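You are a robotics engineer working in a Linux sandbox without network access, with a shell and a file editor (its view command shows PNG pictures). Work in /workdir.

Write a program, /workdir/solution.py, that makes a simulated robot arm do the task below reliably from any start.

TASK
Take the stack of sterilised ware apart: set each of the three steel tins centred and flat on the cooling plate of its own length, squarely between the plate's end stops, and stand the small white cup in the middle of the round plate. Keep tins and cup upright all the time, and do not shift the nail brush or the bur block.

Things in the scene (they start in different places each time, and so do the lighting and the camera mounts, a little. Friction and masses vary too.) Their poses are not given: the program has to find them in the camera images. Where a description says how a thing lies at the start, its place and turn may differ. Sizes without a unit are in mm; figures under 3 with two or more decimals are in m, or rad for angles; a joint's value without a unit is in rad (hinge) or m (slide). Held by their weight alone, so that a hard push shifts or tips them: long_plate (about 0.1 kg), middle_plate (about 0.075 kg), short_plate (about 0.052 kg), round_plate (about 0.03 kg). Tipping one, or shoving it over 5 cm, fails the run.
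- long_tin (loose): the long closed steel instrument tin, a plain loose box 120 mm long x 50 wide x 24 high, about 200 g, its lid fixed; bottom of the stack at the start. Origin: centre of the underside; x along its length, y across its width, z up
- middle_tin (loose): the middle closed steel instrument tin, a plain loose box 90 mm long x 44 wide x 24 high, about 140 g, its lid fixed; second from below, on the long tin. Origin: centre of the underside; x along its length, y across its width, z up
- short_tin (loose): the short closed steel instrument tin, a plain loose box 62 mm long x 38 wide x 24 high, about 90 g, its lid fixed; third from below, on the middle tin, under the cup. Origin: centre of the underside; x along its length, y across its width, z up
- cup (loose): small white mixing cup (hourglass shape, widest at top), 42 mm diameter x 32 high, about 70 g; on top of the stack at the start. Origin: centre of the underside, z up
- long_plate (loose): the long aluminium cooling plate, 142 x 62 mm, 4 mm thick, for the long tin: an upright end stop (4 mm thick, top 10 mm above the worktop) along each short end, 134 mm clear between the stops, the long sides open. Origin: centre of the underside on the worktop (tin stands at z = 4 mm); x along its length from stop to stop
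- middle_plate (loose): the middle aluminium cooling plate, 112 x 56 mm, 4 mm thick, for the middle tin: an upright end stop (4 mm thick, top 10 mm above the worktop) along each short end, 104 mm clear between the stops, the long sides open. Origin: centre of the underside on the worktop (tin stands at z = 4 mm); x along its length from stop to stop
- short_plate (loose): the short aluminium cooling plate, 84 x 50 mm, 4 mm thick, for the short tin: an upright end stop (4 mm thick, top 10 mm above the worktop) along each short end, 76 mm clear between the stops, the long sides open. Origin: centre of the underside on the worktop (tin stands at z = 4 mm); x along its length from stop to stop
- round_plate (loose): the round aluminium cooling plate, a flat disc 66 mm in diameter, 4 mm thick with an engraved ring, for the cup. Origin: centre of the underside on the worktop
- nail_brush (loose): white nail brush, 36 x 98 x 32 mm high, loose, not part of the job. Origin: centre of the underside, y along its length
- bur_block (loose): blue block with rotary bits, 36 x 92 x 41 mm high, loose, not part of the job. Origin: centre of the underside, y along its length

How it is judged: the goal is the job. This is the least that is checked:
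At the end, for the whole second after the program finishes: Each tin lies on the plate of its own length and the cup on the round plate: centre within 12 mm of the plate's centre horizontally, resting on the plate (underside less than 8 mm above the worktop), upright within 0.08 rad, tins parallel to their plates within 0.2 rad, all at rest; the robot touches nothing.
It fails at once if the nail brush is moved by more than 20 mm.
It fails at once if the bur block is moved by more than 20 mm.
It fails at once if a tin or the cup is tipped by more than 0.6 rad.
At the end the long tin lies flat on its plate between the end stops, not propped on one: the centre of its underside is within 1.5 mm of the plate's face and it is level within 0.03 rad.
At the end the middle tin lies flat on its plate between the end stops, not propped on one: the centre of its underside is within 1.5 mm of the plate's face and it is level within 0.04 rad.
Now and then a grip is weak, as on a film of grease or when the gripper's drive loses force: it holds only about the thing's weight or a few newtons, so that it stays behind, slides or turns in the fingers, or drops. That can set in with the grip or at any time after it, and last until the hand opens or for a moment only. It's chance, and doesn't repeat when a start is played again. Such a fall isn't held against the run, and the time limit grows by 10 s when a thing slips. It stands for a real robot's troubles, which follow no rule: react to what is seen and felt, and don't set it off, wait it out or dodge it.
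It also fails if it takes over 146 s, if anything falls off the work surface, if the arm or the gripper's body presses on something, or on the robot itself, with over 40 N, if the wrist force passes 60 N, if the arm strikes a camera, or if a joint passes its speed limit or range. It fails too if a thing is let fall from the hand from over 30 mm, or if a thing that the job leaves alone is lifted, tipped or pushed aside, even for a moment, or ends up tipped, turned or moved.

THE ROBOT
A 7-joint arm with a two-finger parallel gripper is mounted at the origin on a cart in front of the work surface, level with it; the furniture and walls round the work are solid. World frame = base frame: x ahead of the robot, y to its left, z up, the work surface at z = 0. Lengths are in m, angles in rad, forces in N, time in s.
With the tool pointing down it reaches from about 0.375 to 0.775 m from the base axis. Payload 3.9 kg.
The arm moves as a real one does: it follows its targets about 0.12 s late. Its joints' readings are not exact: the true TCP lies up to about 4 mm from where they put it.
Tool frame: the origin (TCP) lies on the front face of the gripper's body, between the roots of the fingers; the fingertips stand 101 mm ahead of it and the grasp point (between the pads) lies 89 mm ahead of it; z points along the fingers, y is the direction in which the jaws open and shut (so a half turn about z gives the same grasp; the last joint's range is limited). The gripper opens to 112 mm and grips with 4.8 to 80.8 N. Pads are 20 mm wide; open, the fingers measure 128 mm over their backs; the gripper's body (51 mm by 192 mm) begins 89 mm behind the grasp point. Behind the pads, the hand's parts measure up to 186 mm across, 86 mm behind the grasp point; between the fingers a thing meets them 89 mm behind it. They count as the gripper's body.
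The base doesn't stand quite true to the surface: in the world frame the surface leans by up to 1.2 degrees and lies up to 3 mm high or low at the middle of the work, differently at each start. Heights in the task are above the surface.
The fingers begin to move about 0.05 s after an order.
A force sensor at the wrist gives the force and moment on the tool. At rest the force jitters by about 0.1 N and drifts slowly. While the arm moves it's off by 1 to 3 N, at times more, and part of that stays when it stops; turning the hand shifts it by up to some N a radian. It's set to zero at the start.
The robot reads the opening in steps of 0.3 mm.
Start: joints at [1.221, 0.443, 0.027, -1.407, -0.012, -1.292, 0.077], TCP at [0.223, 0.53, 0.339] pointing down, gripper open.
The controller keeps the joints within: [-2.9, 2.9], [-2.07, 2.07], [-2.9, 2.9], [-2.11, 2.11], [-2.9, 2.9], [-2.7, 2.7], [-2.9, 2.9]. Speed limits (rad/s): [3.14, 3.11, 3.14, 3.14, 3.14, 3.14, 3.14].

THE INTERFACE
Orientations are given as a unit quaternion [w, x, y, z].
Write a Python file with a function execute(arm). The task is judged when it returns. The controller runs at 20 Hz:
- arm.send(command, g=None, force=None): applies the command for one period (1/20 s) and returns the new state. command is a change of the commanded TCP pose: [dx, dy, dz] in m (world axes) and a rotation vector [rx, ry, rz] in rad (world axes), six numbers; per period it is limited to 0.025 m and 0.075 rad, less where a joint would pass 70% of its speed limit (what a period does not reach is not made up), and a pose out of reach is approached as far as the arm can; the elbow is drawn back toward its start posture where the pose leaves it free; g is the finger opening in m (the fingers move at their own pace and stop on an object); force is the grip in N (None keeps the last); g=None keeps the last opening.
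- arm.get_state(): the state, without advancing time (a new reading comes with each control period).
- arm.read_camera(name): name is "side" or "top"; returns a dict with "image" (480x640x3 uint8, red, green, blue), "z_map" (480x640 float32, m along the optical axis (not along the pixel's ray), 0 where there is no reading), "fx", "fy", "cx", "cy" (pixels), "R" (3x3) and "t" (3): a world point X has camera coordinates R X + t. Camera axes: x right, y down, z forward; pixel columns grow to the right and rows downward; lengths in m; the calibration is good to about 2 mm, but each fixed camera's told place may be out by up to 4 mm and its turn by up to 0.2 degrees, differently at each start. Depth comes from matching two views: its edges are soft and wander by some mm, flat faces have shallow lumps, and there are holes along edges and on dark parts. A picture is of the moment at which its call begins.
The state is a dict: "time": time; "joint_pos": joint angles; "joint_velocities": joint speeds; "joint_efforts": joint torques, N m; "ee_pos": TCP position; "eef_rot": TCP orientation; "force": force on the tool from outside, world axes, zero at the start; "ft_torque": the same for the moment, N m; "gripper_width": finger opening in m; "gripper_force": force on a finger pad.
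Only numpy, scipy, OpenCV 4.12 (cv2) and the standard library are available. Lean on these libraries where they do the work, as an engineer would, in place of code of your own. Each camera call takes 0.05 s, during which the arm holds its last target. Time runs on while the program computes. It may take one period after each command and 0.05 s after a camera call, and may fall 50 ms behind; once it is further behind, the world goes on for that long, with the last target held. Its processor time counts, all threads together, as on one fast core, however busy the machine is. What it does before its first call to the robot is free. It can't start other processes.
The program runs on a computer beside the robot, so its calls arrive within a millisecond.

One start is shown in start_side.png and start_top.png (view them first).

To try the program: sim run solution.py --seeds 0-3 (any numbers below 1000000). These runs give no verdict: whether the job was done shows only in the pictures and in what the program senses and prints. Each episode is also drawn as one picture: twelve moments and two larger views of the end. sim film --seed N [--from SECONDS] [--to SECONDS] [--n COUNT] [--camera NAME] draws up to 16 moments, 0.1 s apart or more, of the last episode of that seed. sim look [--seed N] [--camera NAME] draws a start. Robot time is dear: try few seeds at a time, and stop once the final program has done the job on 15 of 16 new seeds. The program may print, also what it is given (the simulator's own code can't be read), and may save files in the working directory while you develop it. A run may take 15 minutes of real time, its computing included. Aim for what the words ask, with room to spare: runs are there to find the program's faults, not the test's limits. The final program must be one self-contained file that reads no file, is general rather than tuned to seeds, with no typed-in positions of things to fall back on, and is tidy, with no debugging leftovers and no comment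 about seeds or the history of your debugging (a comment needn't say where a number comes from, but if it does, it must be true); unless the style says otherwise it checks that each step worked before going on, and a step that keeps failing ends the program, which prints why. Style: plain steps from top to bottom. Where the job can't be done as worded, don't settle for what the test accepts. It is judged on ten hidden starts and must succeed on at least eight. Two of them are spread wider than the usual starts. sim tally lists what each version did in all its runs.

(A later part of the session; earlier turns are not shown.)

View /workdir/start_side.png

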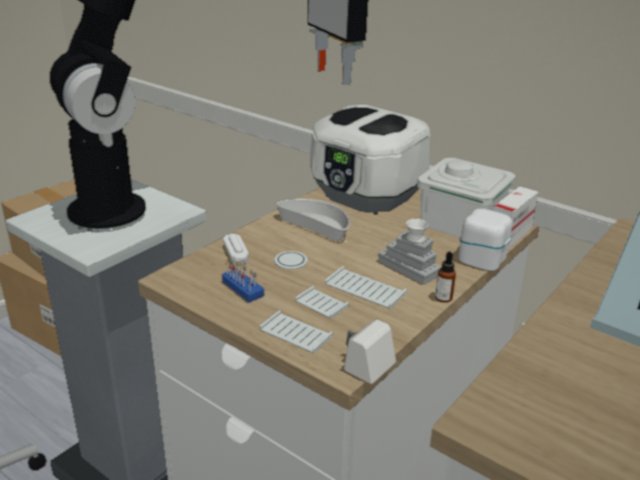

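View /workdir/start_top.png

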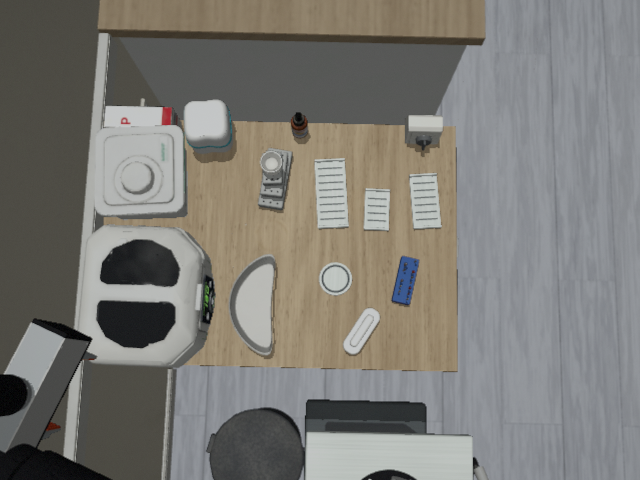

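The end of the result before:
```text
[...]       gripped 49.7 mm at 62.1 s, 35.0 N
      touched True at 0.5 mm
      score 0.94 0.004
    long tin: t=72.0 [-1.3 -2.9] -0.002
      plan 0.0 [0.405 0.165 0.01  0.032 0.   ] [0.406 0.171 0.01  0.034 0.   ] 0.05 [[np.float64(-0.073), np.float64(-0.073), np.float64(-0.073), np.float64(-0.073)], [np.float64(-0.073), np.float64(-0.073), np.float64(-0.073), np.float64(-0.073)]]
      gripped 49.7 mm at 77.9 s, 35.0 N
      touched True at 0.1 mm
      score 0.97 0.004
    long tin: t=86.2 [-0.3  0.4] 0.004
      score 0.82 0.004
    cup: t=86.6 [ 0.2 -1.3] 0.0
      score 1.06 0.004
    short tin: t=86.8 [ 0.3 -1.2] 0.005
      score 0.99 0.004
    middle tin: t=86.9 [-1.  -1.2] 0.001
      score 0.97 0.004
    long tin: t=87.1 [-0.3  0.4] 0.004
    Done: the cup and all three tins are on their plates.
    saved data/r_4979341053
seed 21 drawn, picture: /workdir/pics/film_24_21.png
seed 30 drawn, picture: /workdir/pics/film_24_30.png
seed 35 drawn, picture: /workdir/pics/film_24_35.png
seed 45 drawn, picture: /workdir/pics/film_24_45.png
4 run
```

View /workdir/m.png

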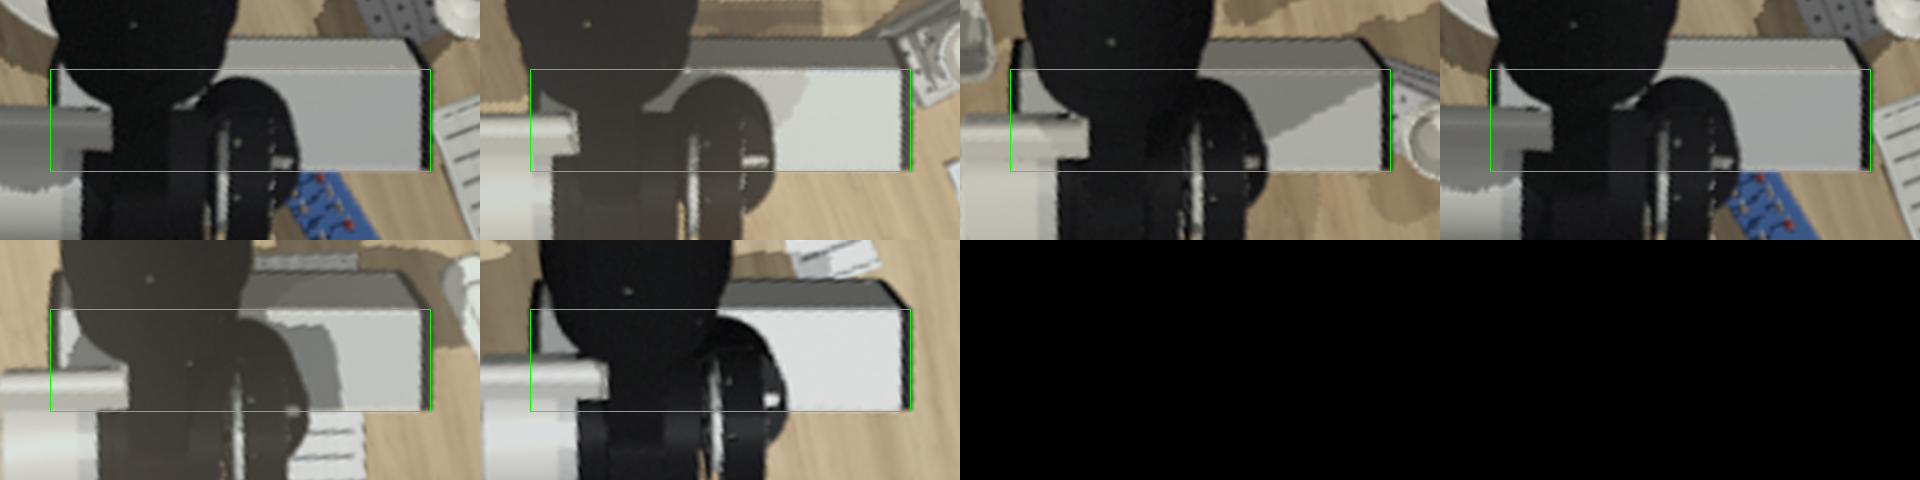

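```bash
cd /workdir; cat > t10.py <<'E'
import pickle,sys,numpy as np
np.set_printoptions(linewidth=200,suppress=True)
L=pickle.load(open('data/r_%s_log.pkl'%sys.argv[1],'rb'))['log']
a,b,k=map(float,sys.argv[2:5])
for s,c,kw in [l for l in L if a<l[0]['time']<b][::int(k)]:print('%.2f'%s['time'],(s['ee_pos']*1000).round(1),s['force'].round(1),s['ft_torque'].round(2),round(s['gripper_width']*1000,1),round(s['gripper_force'],1))
E
python3 t10.py 4964766134 29 36.5 3; echo; python3 t10.py 4964766134 62 65.5 4;python3 t10.py 4964766134 65.5 67.5 1; echo; python3 t10.py 4718041524 42.5 44.5 1
```

```text
29.03 [611.9 100.9 156.5] [-0.1  0.  -0.1] [ 0.   -0.02  0.  ] 56.1 0.0
29.18 [611.6 100.8 156.3] [ 0.1 -0.3  0.1] [ 0.01 -0.01 -0.01] 56.1 0.0
29.33 [611.9 100.9 156.3] [-0.  -0.1  0.5] [ 0.01 -0.01  0.  ] 56.1 0.0
29.48 [613.2 101.2 157.1] [ 0.2 -0.3  0.2] [-0.01 -0.01  0.01] 53.3 0.0
29.63 [613.6 101.2 157.4] [ 0.8  0.2 -1. ] [ 0.02 -0.11  0.01] 37.7 30.0
29.78 [613.7 101.3 157.4] [ 0.  -0.1 -1.4] [-0.01 -0.01  0.  ] 37.7 30.0
29.93 [614.1 101.4 157.9] [ 0.7 -0.2 -1.3] [ 0.01 -0.05  0.  ] 37.7 30.0
30.08 [612.6 101.  160.5] [-0.  -0.3 -2.1] [0.01 0.01 0.01] 37.7 30.0
30.23 [613. 101. 172.] [-0.1 -1.1 -1.3] [ 0.01 -0.03  0.01] 37.7 30.0
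30.38 [613.5 101.1 180.5] [ 0.2 -0.7 -0.7] [-0.01 -0.03 -0.  ] 37.7 30.0
30.53 [612.4 101.8 183. ] [ 1.4 -0.4 -0.4] [ 0.01 -0.13  0.03] 37.7 30.0
30.68 [603.1 103.5 182.1] [ 0.1 -1.7 -1.1] [-0.03 -0.05 -0.  ] 37.7 30.0
30.83 [588.7 108.1 180.6] [-0.3 -2.3 -2. ] [-0.02 -0.01  0.02] 37.7 30.0
30.98 [573.  115.5 180.3] [ 1.  -1.7 -1.2] [0.01 0.   0.01] 37.7 30.0
31.13 [558.3 124.9 180. ] [-0.4 -2.3 -1.4] [ 0.01 -0.01 -0.  ] 37.7 30.0
31.28 [545.1 136.1 178.4] [ 1.4 -3.7 -0.3] [ 0.01 -0.04 -0.  ] 37.7 30.0
31.43 [534.6 147.9 172.4] [-0.4 -2.5 -0.1] [ 0.06  0.   -0.01] 37.7 30.0
31.58 [528.1 155.6 164.6] [-1.4 -2.6 -1. ] [ 0.08 -0.   -0.  ] 37.7 30.0
31.73 [525.8 157.  159. ] [-1.2 -3.7 -1. ] [ 0.03 -0.02 -0.01] 37.7 30.0
31.88 [523.6 158.2 149.4] [-1.3 -2.9 -1.2] [0.07 0.01 0.01] 37.7 30.0
32.03 [522.9 158.2 138.5] [-1.3 -2.8 -1.2] [ 0.05 -0.02 -0.01] 37.7 30.0
32.18 [523.6 156.8 134.6] [-1.5 -2.9 -0.8] [ 0.03 -0.03  0.01] 37.7 30.0
32.33 [524.  156.3 133.9] [-0.9 -2.9 -1.1] [ 0.03 -0.04 -0.  ] 37.7 30.0
32.48 [524.  156.5 133.4] [-1.  -2.7 -1.5] [ 0.02 -0.03 -0.  ] 37.7 30.0
32.63 [524.7 157.3 136.2] [-1.1 -2.6 -1.2] [ 0.03 -0.03 -0.01] 37.7 30.0
32.78 [525.  157.7 138.4] [-1.2 -3.2 -0.8] [ 0.04 -0.03 -0.01] 37.7 30.0
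32.93 [525.  157.9 137. ] [-1.  -2.9 -0.9] [ 0.04 -0.02 -0.02] 37.7 30.0
33.08 [525.5 158.1 135.6] [-0.9 -3.  -1.1] [ 0.03 -0.01 -0.02] 37.7 30.0
33.23 [525.5 158.1 131.9] [-0.4 -2.8 -0.4] [ 0.03 -0.03 -0.  ] 37.7 30.0
33.38 [524.6 157.8 125.8] [-1.  -2.8 -1.4] [ 0.02 -0.01 -0.01] 37.7 30.0
33.53 [524.3 157.6 121.5] [-0.7 -3.2 -1.1] [ 0.02 -0.03  0.01] 37.7 30.0
33.68 [524.4 157.6 118.7] [-1.3 -2.8 -1.2] [ 0.04 -0.02  0.01] 37.7 30.0
33.83 [524.4 157.7 116.4] [-1.  -3.  -1.3] [ 0.05 -0.02 -0.01] 37.7 30.0
33.98 [524.5 157.7 115.8] [-0.9 -2.9 -1.2] [ 0.04 -0.04 -0.01] 37.7 30.0
34.13 [524.6 157.8 115.2] [-1.1 -2.7 -0.5] [ 0.04 -0.04 -0.  ] 37.7 30.0
34.28 [524.6 157.8 114. ] [-1.3 -2.9 -0.9] [ 0.04 -0.03 -0.01] 37.7 30.0
34.43 [524.7 157.8 112.9] [-1.2 -3.   3.2] [ 0.07  0.07 -0.01] 37.7 30.0
34.58 [524.9 157.8 111.7] [-0.9 -2.8  2.9] [ 0.05 -0.05  0.  ] 37.7 30.0
34.73 [524.7 157.8 110.3] [-0.7 -3.2  3.4] [ 0.05 -0.1   0.01] 37.7 30.0
34.88 [524.5 157.8 109. ] [-0.6 -3.1  3.6] [ 0.04 -0.1  -0.01] 37.7 30.0
35.03 [524.4 157.8 108.4] [-0.6 -3.4  3.2] [ 0.04 -0.1  -0.02] 37.7 30.0
35.18 [524.4 157.8 108.2] [-0.7 -3.5  3.3] [ 0.03 -0.1  -0.01] 37.7 30.0
35.33 [524.4 157.8 108. ] [-1.2 -3.2  3.2] [0.05 0.01 0.  ] 37.7 30.0
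35.48 [524.5 157.8 107.9] [-2.3 -2.9  5.7] [0.12 0.17 0.01] 37.7 31.3
35.63 [524.5 157.9 109. ] [-1.2 -3.2  0.2] [ 0.04 -0.04 -0.  ] 45.6 0.0
35.78 [524.4 157.8 110.4] [-0.7 -2.7  0. ] [ 0.04 -0.03 -0.01] 55.3 0.0
35.93 [524.6 157.9 111.2] [-0.7 -2.9  0. ] [ 0.02 -0.04 -0.01] 56.1 0.0
36.08 [524.1 157.6 112.7] [-0.9 -2.3 -0.4] [ 0.04 -0.04 -0.01] 56.1 0.0
36.23 [521.8 156.7 121.9] [-2.6 -3.3 -0.9] [ 0.01  0.01 -0.02] 56.1 0.0
36.38 [523.7 157.4 144.6] [-1.1 -2.   0.6] [ 0.03 -0.03  0.01] 56.1 0.0

62.03 [611.7 103.  108.2] [0.1 0.1 0.3] [ 0.02 -0.    0.  ] 68.1 0.0
62.23 [611.5 103.  107.9] [0.4 0.2 0.2] [-0.    0.   -0.01] 68.1 0.0
62.43 [613.8 103.4 109.1] [-0.   0.  -0.3] [-0.01 -0.03 -0.  ] 65.3 0.0
62.63 [614.3 103.6 109.3] [-1. -0.  0.] [-0.02  0.17  0.01] 49.7 35.0
62.83 [614.3 103.6 109.5] [ 0.1  0.  -2.9] [ 0.01 -0.05  0.01] 49.7 35.0
63.03 [612.3 103.1 112.1] [ 0.5 -0.2 -4.2] [-0.01 -0.01 -0.  ] 49.7 35.0
63.23 [613.8 103.2 129.9] [ 1.   0.7 -1.9] [ 0.   -0.03  0.01] 49.7 35.0
63.43 [614.2 103.4 140.1] [ 0.2 -0.3 -1.5] [ 0.   -0.03  0.01] 49.7 35.0
63.63 [610.7  98.8 141.3] [ 0.4  0.2 -1.8] [ 0.06 -0.06  0.  ] 49.7 35.0
63.83 [596.4  80.9 139.9] [-1.9 -0.6 -3.2] [ 0.06 -0.03 -0.  ] 49.7 35.0
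64.03 [581.4  53.9 150. ] [-0.2 -0.5 -1.3] [0.02 0.   0.01] 49.7 35.0
64.23 [569.1  27.8 155.8] [-1.3 -2.  -1.6] [0.07 0.02 0.03] 49.7 35.0
64.43 [563.3  -3.7 148.4] [ 0.1 -2.2 -4.4] [ 0.03 -0.02  0.01] 49.7 35.0
64.63 [558.7 -33.4 141.8] [-0.1 -3.8 -3.6] [-0.07 -0.01  0.01] 49.7 35.0
64.83 [557.4 -47.7 138.7] [-1.5 -3.6 -1.9] [ 0.01 -0.01  0.01] 49.7 35.0
65.03 [558.7 -51.4 135.4] [-1.3 -3.2 -2.4] [ 0.03 -0.03 -0.01] 49.7 35.0
65.23 [560.4 -49.9 133.8] [-1.  -2.7 -2.7] [ 0.03 -0.03  0.01] 49.7 35.0
65.43 [560.2 -49.2 132.6] [-0.6 -3.1 -2.7] [ 0.03 -0.05 -0.01] 49.7 35.0
65.53 [559.2 -48.9 133.5] [-1.2 -3.4 -2.2] [ 0.03 -0.03 -0.01] 49.7 35.0
65.58 [559.  -48.8 134.6] [-0.9 -3.2 -2.6] [ 0.03 -0.03  0.  ] 49.7 35.0
65.63 [559.  -48.8 135.6] [-0.8 -3.  -2.6] [ 0.02 -0.03  0.  ] 49.7 35.0
65.68 [559.  -48.6 136.5] [-0.3 -3.  -2.6] [ 0.02 -0.02 -0.  ] 49.7 35.0
65.73 [559.  -48.5 137.2] [-0.6 -3.1 -2.1] [ 0.03 -0.03  0.  ] 49.7 35.0
65.78 [559.1 -48.5 137.6] [-0.7 -3.  -2. ] [ 0.02 -0.01 -0.01] 49.7 35.0
65.83 [559.2 -48.4 137.6] [-0.7 -2.9 -2.2] [ 0.02 -0.02 -0.  ] 49.7 35.0
65.88 [559.3 -48.3 137.2] [-1.  -2.9 -2. ] [ 0.03 -0.02 -0.  ] 49.7 35.0
65.93 [559.3 -48.3 136.7] [-0.9 -2.9 -2.5] [ 0.02 -0.02 -0.  ] 49.7 35.0
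65.98 [559.5 -48.2 136.1] [-0.9 -2.7 -2.1] [ 0.03 -0.02 -0.01] 49.7 35.0
66.03 [559.6 -48.2 135.6] [-1.1 -3.2 -1.9] [ 0.04 -0.02  0.01] 49.7 35.0
66.08 [559.7 -48.2 135.1] [-0.9 -3.1 -2.2] [ 0.01 -0.04  0.01] 49.7 35.0
66.13 [559.9 -48.2 134.6] [-0.9 -3.  -2.1] [ 0.03 -0.01  0.  ] 49.7 35.0
66.18 [560.  -48.2 133.9] [-0.5 -2.9 -1.2] [ 0.04 -0.05  0.  ] 49.7 35.0
66.23 [560.1 -48.2 132.7] [-1.2 -3.5 -1.9] [ 0.03 -0.03 -0.01] 49.7 35.0
66.28 [559.9 -48.2 130.9] [-1.2 -3.4 -2.1] [ 0.03 -0.02 -0.01] 49.7 35.0
66.33 [559.6 -48.2 128.9] [-1.1 -3.1 -1.3] [ 0.05 -0.02 -0.02] 49.7 35.0
66.38 [559.3 -48.2 126.8] [-0.7 -3.  -2.2] [ 0.04 -0.03 -0.01] 49.7 35.0
66.43 [559.1 -48.2 125. ] [-0.4 -3.  -2.2] [ 0.04 -0.03 -0.01] 49.7 35.0
66.48 [558.9 -48.2 123.3] [-0.6 -3.1 -1.9] [ 0.05 -0.02 -0.  ] 49.7 35.0
66.53 [558.8 -48.3 122. ] [-0.3 -3.2 -2.3] [ 0.03 -0.04  0.02] 49.7 35.0
66.58 [558.8 -48.2 120.8] [-0.6 -2.5 -2.3] [ 0.03 -0.03  0.  ] 49.7 35.0
66.63 [558.8 -48.3 119.8] [-1.2 -2.7 -2.8] [ 0.04 -0.03  0.  ] 49.7 35.0
66.68 [558.9 -48.3 118.9] [-1.  -2.8 -2.8] [ 0.04 -0.02  0.01] 49.7 35.0
66.73 [558.9 -48.2 118. ] [-1.  -2.3 -2.3] [ 0.02 -0.03  0.  ] 49.7 35.0
66.78 [559.  -48.3 117.3] [-1.3 -2.6  1.5] [ 0.12 -0.04  0.01] 49.7 35.0
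66.83 [559.1 -48.3 117.1] [-4.6 -1.1 18.5] [0.85 0.67 0.04] 49.7 35.0
66.88 [559.2 -48.3 117.1] [-5.7 -0.6 25.6] [1.03 0.97 0.01] 49.7 35.0
66.93 [559.3 -48.4 117. ] [-6.5  0.  31.4] [1.22 1.21 0.03] 49.7 35.0
66.98 [559.4 -48.4 117. ] [-7.7  0.4 37.1] [1.4  1.42 0.02] 49.7 35.0
67.03 [559.6 -48.5 117. ] [-8.8  1.1 42.7] [1.58 1.66 0.  ] 49.7 35.0
67.08 [559.7 -48.5 117. ] [-7.8  0.2 38.5] [1.44 1.51 0.  ] 49.7 35.0
67.13 [559.8 -48.5 117. ] [-7.3 -0.2 34.4] [1.27 1.38 0.02] 49.7 35.0
67.18 [559.9 -48.6 117. ] [-6.7 -0.8 31.5] [1.18 1.26 0.01] 49.7 35.0
67.23 [560.  -48.6 117.1] [-6.2 -1.  28.1] [1.04 1.12 0.03] 49.7 35.0
67.28 [560.1 -48.7 117.1] [-5.8 -1.4 25.4] [0.92 1.   0.04] 49.7 35.0
67.33 [560.2 -48.7 117.1] [-4.9 -1.4 23.9] [0.9  0.77 0.03] 49.7 35.0
67.38 [560.2 -48.7 117.1] [-3.6 -1.9 20.3] [0.75 0.53 0.02] 49.7 35.0
67.43 [560.2 -48.7 117.1] [-2.7 -2.1 17.6] [0.66 0.32 0.03] 49.7 35.0
67.48 [560.2 -48.7 117.2] [-2.4 -2.3 15.1] [0.54 0.16 0.05] 49.7 35.0

42.51 [455.5  17.3 114.2] [0.2 2.  0.4] [-0.08 -0.01  0.04] 56.1 0.0
42.56 [455.5  17.2 113.6] [0.2 2.2 0.5] [-0.05  0.02  0.03] 56.1 0.0
42.61 [455.6  17.2 113.3] [0.4 2.1 0.4] [-0.07 -0.01  0.04] 56.1 0.0
42.66 [455.5  17.1 113.3] [0.3 1.9 0.4] [-0.07  0.02  0.03] 56.1 0.0
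42.71 [455.5  16.9 113.3] [0.3 1.8 0.3] [-0.06 -0.    0.02] 56.1 0.0
42.76 [455.6  16.8 113.3] [0.1 1.7 0.3] [-0.06 -0.01  0.02] 56.1 0.0
42.81 [455.5  16.7 113.3] [0.1 2.  0.5] [-0.06  0.02  0.02] 56.1 0.0
42.86 [455.5  16.7 113.3] [0.5 2.  0.2] [-0.09  0.    0.01] 53.3 0.0
42.91 [455.5  16.8 113.3] [0.6 1.9 0.2] [-0.07  0.03  0.01] 48.2 0.0
42.96 [455.4  16.9 113.4] [ 0.4  2.  -0. ] [-0.06  0.01  0.01] 42.3 0.0
43.01 [455.4  17.  113.4] [ 0.7  1.7 -0.1] [-0.08 -0.06  0.03] 37.7 30.0
43.06 [455.4  17.  113.4] [ 0.4  1.8 -0.5] [-0.06  0.01  0.01] 37.7 30.0
43.11 [455.4  17.  113.3] [-0.1  2.8  8.3] [0.2  0.1  0.01] 37.7 30.0
43.16 [455.3  17.  113.3] [1.5 2.1 3. ] [ 0.04 -0.2   0.03] 37.7 30.0
43.21 [455.2  17.  113.3] [0.4 2.1 0. ] [-0.02 -0.04  0.03] 38.0 7.4
43.26 [455.2  16.9 113.3] [0.4 2.1 0.1] [-0.01 -0.01  0.03] 38.0 5.7
43.31 [455.2  16.9 113.3] [ 0.8  1.9 -0.4] [-0.04 -0.03  0.01] 38.0 5.6
43.36 [454.4  16.7 113.4] [ 1.1  1.6 -0.5] [-0.05 -0.07  0.01] 38.0 5.6
43.41 [453.2  16.5 114.2] [-0.5  0.9 -0.9] [-0.07  0.05  0.  ] 38.0 5.6
43.46 [453.1  16.5 116.6] [-0.1  1.3 -0.8] [-0.11  0.06  0.02] 38.0 5.6
43.51 [453.7  16.6 120.3] [-0.2  1.3 -1.7] [-0.1   0.07  0.01] 38.0 5.6
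43.56 [454.5  16.8 124.8] [ 0.   1.3 -1.3] [-0.1   0.03  0.03] 38.0 5.6
43.61 [455.4  17.1 129.3] [ 0.6  2.  -0.1] [-0.1   0.03  0.02] 37.5 5.4
43.66 [456.1  17.3 133.2] [0.6 2.6 1. ] [-0.08  0.01  0.02] 26.0 0.0
43.71 [456.6  17.5 136.3] [1.  2.2 0.1] [-0.07  0.02  0.  ] 13.5 0.0
43.76 [456.7  17.6 138.5] [0.5 2.7 0.2] [-0.08  0.02  0.01] 4.8 0.0
43.81 [456.7  17.6 140.1] [0.5 1.7 0.1] [-0.08  0.02  0.02] 1.8 0.0
43.86 [456.3  17.6 141.6] [ 0.9  1.5 -0.1] [-0.08  0.02  0.01] 0.5 0.0
43.91 [456.   17.4 143.8] [ 1.   1.8 -1.3] [-0.09  0.03  0.02] 0.5 0.0
43.96 [455.8  17.3 147.1] [ 0.9  1.7 -1.2] [-0.11  0.04  0.02] 0.5 0.0
44.01 [455.6  17.2 151.8] [-0.3  1.9 -0.5] [-0.08  0.02  0.01] 0.5 0.0
44.06 [455.6  17.1 157.9] [ 0.4  0.9 -0.3] [-0.08  0.04  0.01] 0.5 0.0
44.11 [455.5  17.2 165.2] [-0.9  2.7 -1.1] [-0.1   0.04  0.02] 0.5 0.0
44.16 [455.4  17.2 173.8] [ 1.5  3.1 -0.2] [-0.09  0.03  0.03] 0.5 0.0
44.21 [455.4  17.3 183.3] [ 1.4  2.5 -0.6] [-0.11  0.03  0.02] 0.5 0.0
44.26 [455.4  17.5 193.3] [1.2 1.4 0.2] [-0.07  0.03  0.02] 0.5 0.0
44.31 [455.4  17.6 203.6] [ 0.6  1.9 -0.1] [-0.08  0.01  0.02] 0.5 0.0
44.36 [455.4  17.7 213.5] [ 0.9  1.1 -1.2] [-0.06  0.04  0.01] 0.5 0.0
44.41 [455.3  17.8 222.6] [2.2 1.1 0.6] [-0.08  0.03  0.01] 0.5 0.0
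44.46 [455.3  17.9 230.7] [1.4 2.4 0.9] [-0.09  0.03  0.01] 0.5 0.0
```

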